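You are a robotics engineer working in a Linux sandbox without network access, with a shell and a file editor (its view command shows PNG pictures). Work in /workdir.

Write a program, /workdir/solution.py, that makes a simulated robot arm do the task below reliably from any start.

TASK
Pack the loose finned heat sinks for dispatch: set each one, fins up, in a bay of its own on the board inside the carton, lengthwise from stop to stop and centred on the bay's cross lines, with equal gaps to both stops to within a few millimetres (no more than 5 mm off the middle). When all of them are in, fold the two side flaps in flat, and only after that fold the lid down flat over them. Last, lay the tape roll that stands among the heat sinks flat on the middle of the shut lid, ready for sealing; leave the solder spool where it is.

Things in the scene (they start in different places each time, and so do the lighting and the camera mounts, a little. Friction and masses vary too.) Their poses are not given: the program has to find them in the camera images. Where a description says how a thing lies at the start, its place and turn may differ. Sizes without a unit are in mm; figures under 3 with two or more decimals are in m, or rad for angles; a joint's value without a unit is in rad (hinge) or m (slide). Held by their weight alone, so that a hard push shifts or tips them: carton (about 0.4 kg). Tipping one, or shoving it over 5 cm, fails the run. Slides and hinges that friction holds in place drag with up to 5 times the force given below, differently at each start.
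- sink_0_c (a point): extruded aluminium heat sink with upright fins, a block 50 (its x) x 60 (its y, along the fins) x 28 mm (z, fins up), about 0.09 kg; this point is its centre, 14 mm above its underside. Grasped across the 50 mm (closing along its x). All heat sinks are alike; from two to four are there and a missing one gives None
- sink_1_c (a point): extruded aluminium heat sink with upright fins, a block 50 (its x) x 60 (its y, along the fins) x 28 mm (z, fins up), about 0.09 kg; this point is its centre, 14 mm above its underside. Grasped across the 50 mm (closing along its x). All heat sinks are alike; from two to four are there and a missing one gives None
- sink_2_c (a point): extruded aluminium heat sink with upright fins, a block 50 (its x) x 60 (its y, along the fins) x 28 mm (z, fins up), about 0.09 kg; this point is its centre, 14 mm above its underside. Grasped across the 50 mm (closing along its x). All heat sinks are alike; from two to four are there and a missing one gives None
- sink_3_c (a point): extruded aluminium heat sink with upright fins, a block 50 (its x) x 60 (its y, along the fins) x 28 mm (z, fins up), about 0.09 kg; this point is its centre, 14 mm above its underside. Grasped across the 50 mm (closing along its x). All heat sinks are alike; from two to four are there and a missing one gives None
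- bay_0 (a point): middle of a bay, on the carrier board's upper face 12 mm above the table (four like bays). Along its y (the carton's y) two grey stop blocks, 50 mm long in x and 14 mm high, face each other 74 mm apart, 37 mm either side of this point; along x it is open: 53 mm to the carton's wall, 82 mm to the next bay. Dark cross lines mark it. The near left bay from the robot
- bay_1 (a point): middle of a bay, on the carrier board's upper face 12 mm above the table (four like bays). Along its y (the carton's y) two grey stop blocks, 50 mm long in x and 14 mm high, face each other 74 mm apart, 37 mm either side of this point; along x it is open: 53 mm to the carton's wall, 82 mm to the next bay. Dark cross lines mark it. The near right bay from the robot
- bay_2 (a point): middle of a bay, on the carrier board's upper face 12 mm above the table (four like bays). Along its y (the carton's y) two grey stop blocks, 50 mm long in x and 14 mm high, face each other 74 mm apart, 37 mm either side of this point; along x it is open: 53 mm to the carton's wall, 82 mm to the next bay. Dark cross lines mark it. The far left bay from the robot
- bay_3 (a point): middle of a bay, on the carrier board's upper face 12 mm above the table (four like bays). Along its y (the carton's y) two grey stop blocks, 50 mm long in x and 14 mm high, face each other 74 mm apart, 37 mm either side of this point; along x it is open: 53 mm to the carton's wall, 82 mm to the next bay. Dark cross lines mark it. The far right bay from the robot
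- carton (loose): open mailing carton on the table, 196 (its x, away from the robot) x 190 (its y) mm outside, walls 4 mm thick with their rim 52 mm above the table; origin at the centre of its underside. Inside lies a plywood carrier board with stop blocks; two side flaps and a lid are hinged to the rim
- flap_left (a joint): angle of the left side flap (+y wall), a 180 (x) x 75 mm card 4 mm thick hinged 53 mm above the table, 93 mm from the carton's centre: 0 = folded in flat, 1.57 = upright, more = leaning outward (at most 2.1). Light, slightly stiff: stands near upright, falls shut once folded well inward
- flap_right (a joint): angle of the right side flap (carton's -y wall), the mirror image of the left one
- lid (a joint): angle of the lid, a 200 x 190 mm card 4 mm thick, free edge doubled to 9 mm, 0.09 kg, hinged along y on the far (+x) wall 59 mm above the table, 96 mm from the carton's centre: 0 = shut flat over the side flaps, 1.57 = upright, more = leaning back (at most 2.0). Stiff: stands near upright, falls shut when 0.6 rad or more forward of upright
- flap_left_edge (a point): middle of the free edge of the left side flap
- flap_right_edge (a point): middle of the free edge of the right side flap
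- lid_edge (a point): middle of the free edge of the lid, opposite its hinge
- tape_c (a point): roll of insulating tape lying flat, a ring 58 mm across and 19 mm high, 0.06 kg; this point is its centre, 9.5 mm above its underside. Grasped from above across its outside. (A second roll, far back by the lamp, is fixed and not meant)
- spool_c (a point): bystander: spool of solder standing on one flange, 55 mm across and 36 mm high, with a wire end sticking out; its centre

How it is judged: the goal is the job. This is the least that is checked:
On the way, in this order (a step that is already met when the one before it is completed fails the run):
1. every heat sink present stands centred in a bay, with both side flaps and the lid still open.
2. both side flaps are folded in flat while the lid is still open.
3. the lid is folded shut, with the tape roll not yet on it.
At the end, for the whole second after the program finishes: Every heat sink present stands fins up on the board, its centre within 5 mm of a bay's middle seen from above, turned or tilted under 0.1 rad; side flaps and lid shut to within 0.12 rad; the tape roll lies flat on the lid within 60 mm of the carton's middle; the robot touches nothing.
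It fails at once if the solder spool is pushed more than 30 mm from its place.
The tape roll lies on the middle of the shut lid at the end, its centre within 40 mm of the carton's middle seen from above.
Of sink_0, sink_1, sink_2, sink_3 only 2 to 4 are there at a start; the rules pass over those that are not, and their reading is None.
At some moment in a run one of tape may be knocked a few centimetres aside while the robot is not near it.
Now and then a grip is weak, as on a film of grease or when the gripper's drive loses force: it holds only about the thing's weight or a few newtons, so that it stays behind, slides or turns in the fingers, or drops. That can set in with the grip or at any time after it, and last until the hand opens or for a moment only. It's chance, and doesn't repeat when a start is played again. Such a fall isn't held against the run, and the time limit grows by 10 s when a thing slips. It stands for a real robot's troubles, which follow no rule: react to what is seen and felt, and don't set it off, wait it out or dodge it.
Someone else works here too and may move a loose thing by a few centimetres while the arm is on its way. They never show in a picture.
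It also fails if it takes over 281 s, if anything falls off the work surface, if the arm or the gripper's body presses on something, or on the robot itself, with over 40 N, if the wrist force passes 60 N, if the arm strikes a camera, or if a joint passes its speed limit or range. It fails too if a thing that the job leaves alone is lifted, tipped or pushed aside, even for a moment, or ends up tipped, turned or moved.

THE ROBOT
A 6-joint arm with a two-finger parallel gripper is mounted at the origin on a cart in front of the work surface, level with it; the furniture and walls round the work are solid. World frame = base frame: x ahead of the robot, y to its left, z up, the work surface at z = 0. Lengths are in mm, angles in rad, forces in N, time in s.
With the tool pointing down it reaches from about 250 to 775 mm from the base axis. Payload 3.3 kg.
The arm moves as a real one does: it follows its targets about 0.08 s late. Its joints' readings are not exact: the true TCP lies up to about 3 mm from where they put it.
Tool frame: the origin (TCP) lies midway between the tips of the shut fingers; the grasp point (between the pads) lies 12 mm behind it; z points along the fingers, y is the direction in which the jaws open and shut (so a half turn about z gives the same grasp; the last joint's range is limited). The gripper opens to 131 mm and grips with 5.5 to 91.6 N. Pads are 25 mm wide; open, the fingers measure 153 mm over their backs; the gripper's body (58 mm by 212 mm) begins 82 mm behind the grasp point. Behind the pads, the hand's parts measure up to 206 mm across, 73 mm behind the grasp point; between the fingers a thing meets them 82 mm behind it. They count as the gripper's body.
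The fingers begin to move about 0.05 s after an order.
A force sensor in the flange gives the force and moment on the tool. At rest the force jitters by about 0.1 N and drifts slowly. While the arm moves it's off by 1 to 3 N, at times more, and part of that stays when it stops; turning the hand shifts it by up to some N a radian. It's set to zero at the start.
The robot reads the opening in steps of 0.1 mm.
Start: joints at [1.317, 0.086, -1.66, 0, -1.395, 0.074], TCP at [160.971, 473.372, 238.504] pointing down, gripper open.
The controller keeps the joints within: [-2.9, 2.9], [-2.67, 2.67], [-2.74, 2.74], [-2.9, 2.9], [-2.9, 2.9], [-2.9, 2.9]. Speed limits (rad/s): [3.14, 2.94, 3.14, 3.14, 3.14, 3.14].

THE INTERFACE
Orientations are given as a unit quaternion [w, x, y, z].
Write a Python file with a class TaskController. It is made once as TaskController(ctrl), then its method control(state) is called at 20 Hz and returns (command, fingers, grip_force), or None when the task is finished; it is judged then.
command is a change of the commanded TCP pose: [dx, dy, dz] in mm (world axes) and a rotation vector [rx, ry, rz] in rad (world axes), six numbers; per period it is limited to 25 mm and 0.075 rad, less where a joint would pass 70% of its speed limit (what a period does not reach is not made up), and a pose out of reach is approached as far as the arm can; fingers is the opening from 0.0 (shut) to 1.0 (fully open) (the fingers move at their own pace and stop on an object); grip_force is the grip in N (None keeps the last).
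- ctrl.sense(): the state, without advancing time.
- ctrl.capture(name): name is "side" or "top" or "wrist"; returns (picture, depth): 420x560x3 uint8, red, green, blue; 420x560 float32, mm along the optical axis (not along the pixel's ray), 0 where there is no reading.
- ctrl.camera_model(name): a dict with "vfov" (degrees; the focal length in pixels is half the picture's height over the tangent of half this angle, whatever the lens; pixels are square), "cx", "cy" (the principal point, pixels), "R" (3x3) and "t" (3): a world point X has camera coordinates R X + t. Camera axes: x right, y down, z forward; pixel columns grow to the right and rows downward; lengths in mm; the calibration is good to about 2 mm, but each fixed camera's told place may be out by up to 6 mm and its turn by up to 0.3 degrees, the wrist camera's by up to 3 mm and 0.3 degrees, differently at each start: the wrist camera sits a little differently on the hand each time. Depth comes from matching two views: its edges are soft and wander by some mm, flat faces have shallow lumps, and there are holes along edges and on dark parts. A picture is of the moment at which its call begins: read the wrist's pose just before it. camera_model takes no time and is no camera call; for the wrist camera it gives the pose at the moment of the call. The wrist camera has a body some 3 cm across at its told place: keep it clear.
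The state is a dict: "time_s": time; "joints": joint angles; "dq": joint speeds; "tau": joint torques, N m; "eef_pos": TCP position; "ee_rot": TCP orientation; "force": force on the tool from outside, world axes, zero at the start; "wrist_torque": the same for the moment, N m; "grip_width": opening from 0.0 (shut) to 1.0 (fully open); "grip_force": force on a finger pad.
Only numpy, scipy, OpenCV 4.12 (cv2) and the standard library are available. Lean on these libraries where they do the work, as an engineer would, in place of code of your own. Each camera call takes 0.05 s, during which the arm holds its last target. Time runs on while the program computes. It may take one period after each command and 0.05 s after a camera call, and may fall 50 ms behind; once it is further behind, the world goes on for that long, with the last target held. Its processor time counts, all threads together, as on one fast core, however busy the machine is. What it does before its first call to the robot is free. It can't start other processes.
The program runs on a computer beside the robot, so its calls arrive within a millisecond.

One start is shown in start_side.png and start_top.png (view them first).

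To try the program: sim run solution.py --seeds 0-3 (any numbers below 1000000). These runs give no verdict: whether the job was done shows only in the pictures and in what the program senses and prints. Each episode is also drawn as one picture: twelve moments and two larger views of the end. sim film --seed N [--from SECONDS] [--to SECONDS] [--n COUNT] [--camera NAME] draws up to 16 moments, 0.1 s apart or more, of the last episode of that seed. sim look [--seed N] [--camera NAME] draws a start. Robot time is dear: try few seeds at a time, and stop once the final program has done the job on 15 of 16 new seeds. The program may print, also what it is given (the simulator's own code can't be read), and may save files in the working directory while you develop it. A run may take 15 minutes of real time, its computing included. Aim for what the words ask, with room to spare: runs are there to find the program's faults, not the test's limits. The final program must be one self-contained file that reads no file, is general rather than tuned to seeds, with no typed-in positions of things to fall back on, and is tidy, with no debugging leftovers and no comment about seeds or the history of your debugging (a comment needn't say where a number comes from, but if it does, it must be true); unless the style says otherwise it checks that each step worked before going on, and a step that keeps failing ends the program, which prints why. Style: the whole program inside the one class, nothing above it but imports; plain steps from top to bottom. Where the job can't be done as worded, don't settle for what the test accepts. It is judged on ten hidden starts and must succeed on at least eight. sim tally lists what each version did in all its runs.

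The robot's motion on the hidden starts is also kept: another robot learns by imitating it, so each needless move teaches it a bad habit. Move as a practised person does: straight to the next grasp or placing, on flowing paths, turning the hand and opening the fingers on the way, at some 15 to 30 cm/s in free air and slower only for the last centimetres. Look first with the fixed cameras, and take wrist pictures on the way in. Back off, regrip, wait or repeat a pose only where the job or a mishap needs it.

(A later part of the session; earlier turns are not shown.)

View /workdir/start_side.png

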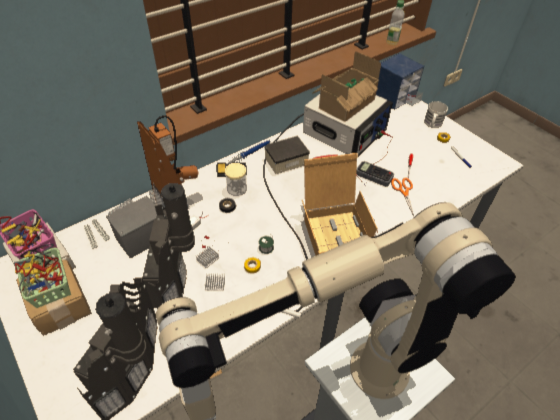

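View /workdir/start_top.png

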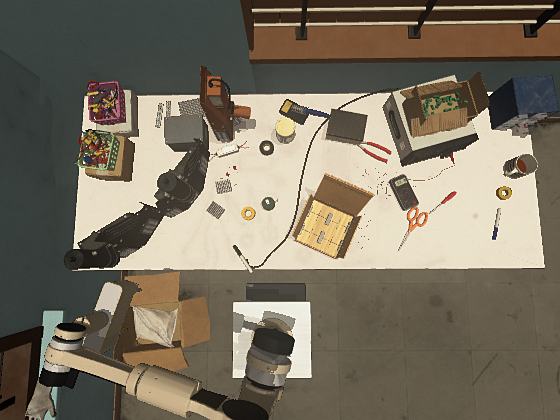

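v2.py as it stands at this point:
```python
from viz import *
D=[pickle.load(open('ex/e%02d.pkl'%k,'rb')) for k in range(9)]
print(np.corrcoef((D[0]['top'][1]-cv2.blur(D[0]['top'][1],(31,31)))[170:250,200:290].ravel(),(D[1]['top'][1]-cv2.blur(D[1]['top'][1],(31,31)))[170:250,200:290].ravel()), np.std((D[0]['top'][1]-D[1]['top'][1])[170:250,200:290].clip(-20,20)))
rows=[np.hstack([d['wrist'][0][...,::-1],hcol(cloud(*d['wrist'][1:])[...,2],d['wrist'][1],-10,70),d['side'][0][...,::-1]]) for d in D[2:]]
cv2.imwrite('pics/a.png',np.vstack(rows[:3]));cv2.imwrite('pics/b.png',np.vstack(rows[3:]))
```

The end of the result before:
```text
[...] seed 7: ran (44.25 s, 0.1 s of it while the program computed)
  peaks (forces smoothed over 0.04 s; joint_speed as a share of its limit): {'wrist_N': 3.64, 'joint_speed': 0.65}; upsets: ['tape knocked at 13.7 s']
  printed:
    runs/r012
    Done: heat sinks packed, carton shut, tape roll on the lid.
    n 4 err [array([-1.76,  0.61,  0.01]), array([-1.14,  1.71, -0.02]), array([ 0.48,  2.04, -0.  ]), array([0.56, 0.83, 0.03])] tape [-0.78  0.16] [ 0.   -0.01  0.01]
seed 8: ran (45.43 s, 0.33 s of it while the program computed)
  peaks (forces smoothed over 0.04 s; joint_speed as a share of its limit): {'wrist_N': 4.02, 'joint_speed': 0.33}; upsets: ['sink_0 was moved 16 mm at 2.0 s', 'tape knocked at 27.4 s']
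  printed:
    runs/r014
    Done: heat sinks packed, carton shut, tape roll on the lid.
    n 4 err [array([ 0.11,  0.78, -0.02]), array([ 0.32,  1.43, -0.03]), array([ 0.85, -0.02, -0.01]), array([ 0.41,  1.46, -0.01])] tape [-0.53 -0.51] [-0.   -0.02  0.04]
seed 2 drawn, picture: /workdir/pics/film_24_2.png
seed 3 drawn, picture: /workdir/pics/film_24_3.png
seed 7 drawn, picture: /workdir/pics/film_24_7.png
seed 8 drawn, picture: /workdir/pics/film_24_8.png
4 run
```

```bash
cd /workdir; grep -v cards runs/r013/log.txt| cut -c1-260; echo;  grep -v cards runs/r011/log.txt | awk '$1>23&&$1<37' | cut -c1-260; for r in 11 12 14; do grep -E 'release' runs/r0$r/log.txt; done
cat > plot.py <<'E'
import sys,numpy as np,cv2
out=[]
for r in sys.argv[1:]:
    T=np.loadtxt('runs/%s/traj.txt'%r); im=np.full((520,1900,3),255,np.uint8)
    t=T[:,0];v=np.linalg.norm(np.diff(T[:,1:4],axis=0),axis=1)/np.diff(t)
    def pl(x,y,c): cv2.polylines(im,[np.c_[x,y].astype(np.int32)],False,c,1,cv2.LINE_AA)
    X=t/max(t[-1],50)*1400
    for k in (0,100,200,300): cv2.line(im,(0,510-int(k*.8)),(1400,510-int(k*.8)),(220,220,220))
    for k in range(0,int(t[-1]),5): cv2.putText(im,str(k),(int(k/max(t[-1],50)*1400),262),0,.4,(0,0,0))
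    pl(X[1:],510-v*.8,(0,0,255)); pl(X,250-T[:,3]*.8,(255,0,0)); pl(X,100-T[:,7]*30,(0,150,0)); pl(X,250-T[:,16]*.5,(150,150,150))
    pl(1680-T[:,2]*.5,510-T[:,1]*.6,(0,0,0)); out.append(im)
cv2.imwrite('pics/a.png',np.vstack(out))
E
python3 plot.py r013 r012 r014; awk '$1>26.5&&$1<28.6{print $1,$4,$16,$17,$18}' runs/r011/traj.txt
```

View /workdir/pics/a.png

View /workdir/pics/film_24_2.png

```text
0.00 survey [ 443.65 -327.77   -0.41] {'left flap': 2.1, 'right flap': np.float64(1.8821386399983584), 'lid': np.float64(1.768675262832998)} [(array([380., 365.,   0.]), np.float64(1.05)), (array([492., 101.,   0.]), np.float64(2.36)), (array([556., -23.,   0.
0.00 route [array([226.39, 385.06, 238.08,   1.16,   0.  ,   0.  ]), array([380.  , 365.  , 127.  ,   1.05,   0.  ,   0.  ])] 0.016
0.67 look [185.43 439.95 238.9 ] [('h', array([368.28, 342.89,  -0.64]), 1.02, None, '')]
0.67 route [array([368.28, 342.89, 126.36,   1.02,   0.  ,   0.  ])] 0.008
1.67 look [361.01 343.65 127.01] [('h', array([365.95, 348.28,  -0.25]), 1.04, None, '')]
2.02 look [369.83 344.97  75.5 ] [('h', array([365.86, 348.85,  -0.18]), 1.04, None, '')]
2.92 close [365.86 348.85  11.82   1.04   0.     0.  ]
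3.17 closed 49.82753468516543
3.52 picked namespace(pose=array([365.86, 348.85,  11.82,   1.04,   0.  ,   0.  ]), height=12, width=50.0, direct=True, cost=np.float64(3.0403277986404937), room=np.float64(47.006675720214844))
3.52 route [array([ 427.9 , -127.9 ,  175.  ,   -0.93,    0.22,    0.  ]), array([ 461.3 , -384.62,  175.  ,   -1.98,    0.34,    0.  ])] 0.016
6.12 carton True [ 431.04 -322.56] -0.441 -0.6
6.12 hold namespace(centre=array([ 0.42,  0.  , -1.53]), pitch=np.float64(-0.0), roll=0.0)
6.12 route [array([ 447.3 , -379.52,  175.  ,   -2.01,    0.32,    0.  ])] 0.004
6.62 carton True [ 433.85 -322.54] -0.439 0.1
6.62 hold namespace(centre=array([ 0.58,  0.  , -1.5 ]), pitch=np.float64(-0.0), roll=0.0)
7.67 release [ 450.25 -379.33   33.01   -2.01    0.32    0.  ] [0.18 0.56 0.35] [-1.99  1.02 -1.29]
8.47 carton True [ 433.4  -322.46] -0.437 0.3
8.47 look [ 432.37 -368.63   99.09] [('h', array([ 450.67, -378.81,   11.16]), 1.1, (41.0, -45.0), array([ 39.51, -43.73]))]
8.47 route [array([ 448.16, -178.37,  165.  ,   -1.52,    0.19,    0.  ]), array([492.  , 101.  , 127.  ,  -0.79,   0.  ,   0.  ])] 0.011
10.52 look [489.5   91.39 123.46] [('t', array([639.07, 159.32,  -0.3 ]), 0.0, None, ''), ('h', array([503.93,  91.78,  -0.3 ]), 2.33, None, ''), ('h', array([558.35, 210.55,  -0.3 ]), 1.84, None, '')]
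10.52 route [array([503.93,  91.78,  66.7 ,  -0.81,   0.  ,   0.  ])] 0.008
10.92 look [501.18  96.21  69.11] [('t', array([639.55, 158.84,  -0.22]), 0.0, None, ''), ('h', array([503.99,  91.61,  -0.22]), 2.31, None, '')]
11.82 close [503.99  91.61  11.78  -0.84   0.     0.  ]
12.07 closed 49.82753468516543
12.42 picked namespace(pose=array([503.99,  91.61,  11.78,  -0.84,   0.  ,   0.  ]), height=12, width=50.0, direct=True, cost=np.float64(1.2648532122361935), room=np.float64(31.454971313476562))
12.42 route [array([ 493.55, -161.82,  175.  ,   -1.6 ,    0.21,    0.  ]), array([ 487.92, -298.28,  175.  ,   -2.01,    0.32,    0.  ])] 0.016
13.77 carton True [ 429.6  -322.42] -0.441 -0.9
13.77 hold namespace(centre=array([ 1.58,  0.  , -1.69]), pitch=np.float64(-0.0), roll=0.0)
13.77 route [array([ 484.79, -296.96,  175.  ,   -2.01,    0.32,    0.  ])] 0.008
14.27 carton True [ 432.4  -322.28] -0.438 -0.4
14.27 hold namespace(centre=array([ 1.52,  0.  , -1.68]), pitch=np.float64(-0.0), roll=0.0)
15.32 release [ 487.51 -296.73   32.4    -2.01    0.32    0.  ] [-0.15  0.    0.39] [-2.04  1.12 -1.36]
16.12 carton True [ 431.81 -322.44] -0.438 -0.3
16.12 look [ 469.22 -285.38   98.17] [('h', array([ 449.04, -378.8 ,   11.66]), 1.1, (41.0, -45.0), array([ 39.51, -43.73])), ('h', array([ 488.01, -297.82,   11.5 ]), 1.14, (41.0, 45.0), array([40.45, 46.14]))]
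16.12 route [array([ 472.84, -213.08,  165.  ,   -1.9 ,    0.27,    0.04]), array([567.26, 177.75, 121.56,  -1.31,   0.  ,   0.3 ])] 0.012
18.17 look [565.32 171.42 118.25] [('t', array([640.19, 161.15,   1.44]), 0.0, None, ''), ('h', array([559.2 , 211.71,   1.44]), 1.83, None, '')]
18.52 look [564.54 193.67  72.92] [('t', array([640.06, 160.51,   1.33]), 0.0, None, ''), ('h', array([559.47, 211.78,   1.33]), 1.8, None, '')]
19.42 close [559.47 211.78  13.33  -1.34   0.     0.3 ]
19.67 closed 50.20501600853789
20.02 picked namespace(pose=array([559.47, 211.78,  13.33,  -1.34,   0.  ,   0.3 ]), height=12, width=50.0, direct=True, cost=np.float64(2.2692650552336264), room=np.float64(16.923004150390625))
20.02 route [array([ 436.44, -195.02,  175.  ,   -1.91,    0.  ,    0.3 ]), array([ 414.02, -263.77,  175.  ,   -2.01,    0.  ,    0.3 ])] 0.015
21.82 carton True [ 430.64 -323.3 ] -0.438 0.8
21.82 hold namespace(centre=array([ 0.25,  0.  , -2.13]), pitch=np.float64(-0.3), roll=0.0)
21.82 route [array([ 412.99, -264.36,  175.  ,   -2.01,    0.  ,    0.3 ])] 0.008
22.22 carton True [ 432.53 -322.94] -0.436 1.0
22.22 hold namespace(centre=array([ 0.01,  0.  , -1.74]), pitch=np.float64(-0.3), roll=0.0)
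23.32 release [ 414.59 -264.36   26.59   -2.01    0.      0.3 ] [-0.1   0.17  0.34] [-2.1   0.94 -0.46]
24.07 carton True [ 432.82 -323.29] -0.439 1.1
24.07 look [ 407.42 -277.36   95.84] [('h', array([ 450.01, -379.66,   13.1 ]), 1.1, (41.0, -45.0), array([ 39.51, -43.73])), ('h', array([ 489.04, -298.71,   13.1 ]), 1.14, (41.0, 45.0), array([40.45, 46.14])), ('h', array([ 415.06, -264.06,   13.16]), 1.17, 
24.07 route [array([ 462.92, -185.5 ,  165.  ,   -1.38,    0.  ,    0.18]), array([556.  , -23.  , 127.  ,  -0.44,   0.  ,   0.  ])] 0.016
25.62 look [551.97 -29.63 126.15] [('t', array([641.2 , 159.08,  -0.11]), 0.0, None, ''), ('h', array([544.03, -26.73,  -0.11]), 2.71, None, '')]
26.02 look [551.63 -23.75  68.73] [('h', array([544.46, -26.8 ,  -0.12]), 2.72, None, '')]
26.92 close [544.46 -26.8   11.88  -0.42   0.     0.  ]
27.17 closed 49.82753468516543
27.52 picked namespace(pose=array([544.46, -26.8 ,  11.88,  -0.42,   0.  ,   0.  ]), height=12, width=50.0, direct=True, cost=np.float64(1.6370857473307558), room=np.float64(29.291542053222656))
27.52 route [array([ 477.31, -154.73,  175.  ,   -1.05,    0.  ,    0.  ]), array([ 376.59, -346.62,  175.  ,   -2.01,    0.  ,    0.  ])] 0.015
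28.62 carton True [ 428.02 -323.05] -0.443 -0.4
28.62 hold namespace(centre=array([ 1.02,  0.  , -1.68]), pitch=np.float64(-0.0), roll=0.0)
28.62 route [array([ 372.13, -345.22,  175.  ,   -2.01,    0.  ,    0.  ])] 0.004
29.32 carton False [ 428.02 -323.05] -0.443 -0.4
29.32 hold namespace(centre=array([ 1.  ,  0.  , -1.65]), pitch=np.float64(-0.0), roll=0.0)
30.42 release [ 372.12 -345.24   25.14   -2.01    0.      0.  ] [-0.57 -0.37  0.41] [-1.89  1.07 -1.05]
31.22 carton False [ 428.02 -323.05] -0.443 -0.4
31.22 look [ 370.69 -343.89   95.42] [('h', array([ 372.09, -346.3 ,   11.29]), 1.11, (-41.0, -45.0), array([-40.58, -44.98])), ('h', array([ 451.74, -380.31,   11.29]), 1.14, None, array([ 45.97, -41.57]))]
31.22 route [array([ 414.9 , -363.45,  134.52,   -2.  ,    0.36,    0.  ])] 0.004
31.82 carton False [ 428.02 -323.05] -0.443 -0.4
31.82 look [ 414.3  -359.14  134.55] [('h', array([ 451.86, -379.73,   10.91]), 1.15, None, array([ 45.82, -41.01]))]
32.22 carton False [ 428.02 -323.05] -0.443 -0.4
32.22 look [ 433.79 -371.1    80.43] [('h', array([ 451.27, -380.05,   11.07]), 1.13, None, array([ 45.43, -41.55]))]
33.12 close [ 451.27 -380.05   26.67   -2.01    0.36    0.  ]
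33.37 closed 52.97321237993597
34.17 picked namespace(pose=array([ 451.27, -380.05,   26.67,   -2.01,    0.36,    0.  ]), height=15.6, width=50.0, direct=True, cost=np.float64(4.177233604334303), room=np.float64(4.733634948730469))
34.17 route [array([ 444.12, -380.48,  175.  ,   -2.01,    0.32,    0.  ])] 0.008
34.22 carton True [ 433.92 -322.16] -0.439 -0.1
34.22 hold namespace(centre=array([1.66, 0.  , 1.12]), pitch=np.float64(-0.0), roll=np.float64(-0.3686635930022757))
34.22 route [array([ 452.26, -378.67,  175.  ,   -2.01,    0.36,    0.  ])] 0.004
34.62 carton True [ 434.5  -322.29] -0.446 0.1
34.62 hold namespace(centre=array([1.58, 0.  , 1.11]), pitch=np.float64(-0.0), roll=np.float64(-0.3671395164391246))
35.72 release [ 452.45 -378.99   28.12   -2.02    0.36    0.  ] [0.07 0.35 0.27] [-1.63  0.91 -1.51]
36.47 carton False [ 434.5  -322.29] -0.446 0.1
36.47 look [ 434.51 -366.38   96.42] [('h', array([ 450.36, -377.34,   10.96]), 1.11, (41.0, -45.0), array([ 38.04, -42.83]))]
43.87 route [array([639.58, 145.28, 120.7 ,  -2.02,   0.  ,   0.17])] 0.004
45.57 look [634.95 136.8  118.  ] [('t', array([641.79, 161.34,   0.7 ]), 0.0, None, '')]
45.92 look [643.78 152.51  69.83] [('t', array([642.07, 161.2 ,   0.73]), 0.0, None, '')]
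46.82 close [642.07 161.2    8.09  -2.02   0.     0.17]
47.07 closed 54.860618996798294
47.42 picked namespace(pose=array([642.07, 161.2 ,   8.09,  -2.02,   0.  ,   0.17]), height=7.36, width=58.0, direct=True, cost=np.float64(0.8500000000000001), room=np.float64(28.583969116210938))
47.42 route [array([ 464.98, -251.14,  115.42,   -2.02,    0.  ,    0.17]), array([ 434.5 , -322.29,  115.42,   -2.02,    0.  ,    0.17])] 0.016
50.27 release [ 434.5  -322.29   70.42   -2.02    0.      0.17] [-0.33 -0.42  0.72] [-2.21  0.99 -0.12]
51.32 look [ 429.79 -333.37  149.27] [('t', array([ 433.45, -322.22,   62.3 ]), 0.0, None, array([-0.98, -0.39]))]

23.35 release [ 348.86 -289.38   25.71   -1.86    0.     -0.42] [-0.06  0.26  0.39] [-0.87 -1.67 -0.92]
24.20 carton False [ 401.22 -257.26] -0.290 -1.4
24.20 look [ 353.88 -264.19  102.15] [('h', array([ 428.77, -311.17,   10.58]), 1.28, (41.0, -45.0), array([ 41.8, -43.8])), ('h', array([ 349.89, -288.78,   11.1 ]), 1.3, (-41.0, -45.0), array([-40.19, -44.87]))]
24.20 route [array([568.85, 105.56, 125.34,  -1.53,   0.  ,   0.17])] 0.008
26.07 look [562.9   97.77 121.1 ] [('h', array([567.64, 128.59,   0.68]), 1.58, None, '')]
26.43 look [569.99 115.4   74.44] [('t', array([455.74, 138.79,   0.86]), 0.0, None, ''), ('h', array([567.76, 128.07,   0.86]), 1.59, None, '')]
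27.32 close [567.76 128.07  12.86  -1.55   0.     0.17]
27.57 closed 49.82753468516543
27.93 picked namespace(pose=array([567.76, 128.07,  12.86,  -1.55,   0.  ,   0.17]), height=12, width=50.0, direct=True, cost=np.float64(1.195830045236668), room=np.float64(25.592086791992188))
27.93 route [array([442.45, -90.09, 175.  ,  -1.75,   0.  ,   0.17]), array([ 374.87, -202.1 ,  175.  ,   -1.86,    0.  ,    0.17])] 0.016
27.98 MISHAP the load slipped out of the fingers
28.62 look [568.5  117.12 111.34] [('t', array([455.2 , 139.45,   0.76]), 0.0, None, ''), ('h', array([563.23, 128.83,   0.76]), 1.6, None, '')]
28.62 route [array([563.71, 109.38, 126.11,  -1.55,   0.  ,   0.17])] 0.008
28.98 look [566.62 116.02 115.27] [('t', array([455.2 , 139.49,   0.75]), 0.0, None, ''), ('h', array([563.29, 128.53,   0.75]), 1.61, None, '')]
29.32 look [564.82 115.51  75.25] [('h', array([563.22, 127.69,   0.84]), 1.6, None, '')]
30.23 close [563.22 127.69  12.84  -1.54   0.     0.17]
30.48 closed 49.82753468516543
30.82 picked namespace(pose=array([563.22, 127.69,  12.84,  -1.54,   0.  ,   0.17]), height=12, width=50.0, direct=True, cost=np.float64(1.2212541050381103), room=np.float64(33.61607360839844))
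30.82 route [array([440.9 , -90.23, 175.  ,  -1.75,   0.  ,   0.17]), array([ 374.87, -202.1 ,  175.  ,   -1.86,    0.  ,    0.17])] 0.018
32.17 carton True [ 401.29 -256.26] -0.289 -0.2
32.17 hold namespace(centre=array([ 0.81,  0.  , -2.59]), pitch=np.float64(-0.17), roll=0.0)
32.17 route [array([ 375.15, -200.27,  175.  ,   -1.86,    0.  ,    0.17])] 0.006
32.62 carton True [ 402.79 -256.28] -0.287 0.4
32.62 hold namespace(centre=array([ 0.64,  0.  , -2.54]), pitch=np.float64(-0.17), roll=0.0)
33.73 release [ 376.51 -200.51   25.16   -1.86    0.      0.17] [-0.08  0.2   0.43] [-1.09 -1.29 -1.73]
34.52 carton False [ 402.79 -256.28] -0.287 0.4
34.52 look [ 372.81 -207.6    95.14] [('h', array([ 377.78, -201.35,   12.63]), 1.29, (-41.0, 45.0), array([-39.54,  45.61]))]
8.00 release [ 428.31 -309.06   32.63   -1.86    0.32    0.  ] [-0.07  0.26  0.36] [-1.31 -1.47 -1.01]
14.80 release [ 451.85 -222.44   34.15   -1.86    0.32    0.  ] [0.15 0.57 0.41] [-1.41 -1.7  -1.5 ]
23.35 release [ 348.86 -289.38   25.71   -1.86    0.     -0.42] [-0.06  0.26  0.39] [-0.87 -1.67 -0.92]
33.73 release [ 376.51 -200.51   25.16   -1.86    0.      0.17] [-0.08  0.2   0.43] [-1.09 -1.29 -1.73]
47.77 release [ 402.79 -256.28   69.36   -0.29    0.      0.  ] [0.47 0.59 0.82] [ 0.17 -1.26  0.02]
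7.65 release [ 448.59 -278.95   36.76   -1.96    0.42   -0.28] [-0.22  0.31  0.3 ] [-2.87 -0.8  -1.45]
14.00 release [ 485.31 -194.08   32.71   -1.96    0.36    0.  ] [-0.03  0.3   0.41] [-3.33 -1.32 -1.47]
21.25 release [ 378.44 -247.44   25.28   -1.97    0.      0.  ] [0.24 0.53 0.5 ] [-2.91 -1.67 -0.26]
28.90 release [ 412.08 -164.6    25.46   -1.97    0.      0.17] [-0.1   0.06  0.46] [-3.05 -1.65 -0.73]
41.85 release [ 432.11 -223.09   69.44   -1.97    0.      0.  ] [0.01 0.05 0.69] [-3.08 -1.69 -0.74]
7.72 release [ 444.61 -268.75   32.59   -1.8     0.34    0.  ] [-0.03  0.16  0.39] [ 2.96  6.85 -1.12]
14.38 release [ 463.37 -181.25   32.07   -1.8     0.34    0.  ] [-0.05  0.19  0.42] [ 3.83  6.47 -0.82]
20.83 release [ 366.43 -252.82   29.92   -1.8     0.     -0.09] [-0.21  0.12  0.4 ] [ 3.95  6.42 -1.24]
29.03 release [ 385.6  -165.04   25.46   -1.8     0.      0.17] [0.06 0.66 0.39] [4.26 5.94 0.06]
43.03 release [ 414.97 -218.86   70.82   -1.8     0.      0.17] [-0.13 -0.3   0.72] [3.73 6.2  0.83]
26.525 60.076 -1.506 67.947 0.0
26.575 56.119 0.705 67.947 0.0
26.625 51.912 -0.669 67.947 0.0
26.675 47.59 -0.704 67.947 0.0
26.725 43.716 -0.954 67.947 0.0
26.775 40.359 -0.827 67.947 0.0
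26.825 37.255 0.364 67.947 0.0
26.875 34.029 0.074 67.947 0.0
26.925 30.57 -0.549 67.947 0.0
26.975 26.972 -0.393 67.947 0.0
27.025 23.355 -0.824 67.947 0.0
27.075 20.002 -0.651 67.947 0.0
27.125 17.094 -0.768 67.947 0.0
27.175 14.883 -1.139 67.947 0.0
27.225 13.536 -0.821 67.947 0.0
27.275 12.943 -0.601 67.947 0.0
27.325 12.895 -0.436 67.947 0.0
27.375 12.901 -0.202 67.947 0.0
27.425 12.897 -0.357 62.914 0.0
27.475 12.902 -0.261 53.602 0.0
27.525 12.903 -0.6 49.828 17.984
27.575 12.9 -0.404 49.828 17.985
27.625 12.913 -0.448 49.828 17.984
27.675 12.898 -0.367 49.828 17.984
27.725 12.895 -0.425 49.953 5.264
27.775 13.333 -1.526 49.953 3.857
27.825 15.402 -2.239 49.953 3.719
27.875 19.683 -3.471 49.953 3.701
27.925 26.478 -4.12 49.702 3.606
27.975 35.489 -2.29 32.212 0.0
28.025 45.454 -1.673 12.205 0.0
28.075 54.975 -0.58 17.238 0.0
28.125 63.441 -0.57 26.675 0.0
28.175 70.586 -0.968 37.496 0.0
28.225 76.643 -1.946 48.947 0.0
28.275 82.16 -1.033 60.02 0.0
28.325 87.809 -0.388 65.178 0.0
28.375 93.839 -0.204 67.066 0.0
28.425 99.976 0.744 67.695 0.0
28.475 105.332 0.28 67.821 0.0
28.525 109.113 0.062 67.947 0.0
28.575 111.004 -0.071 67.947 0.0
```

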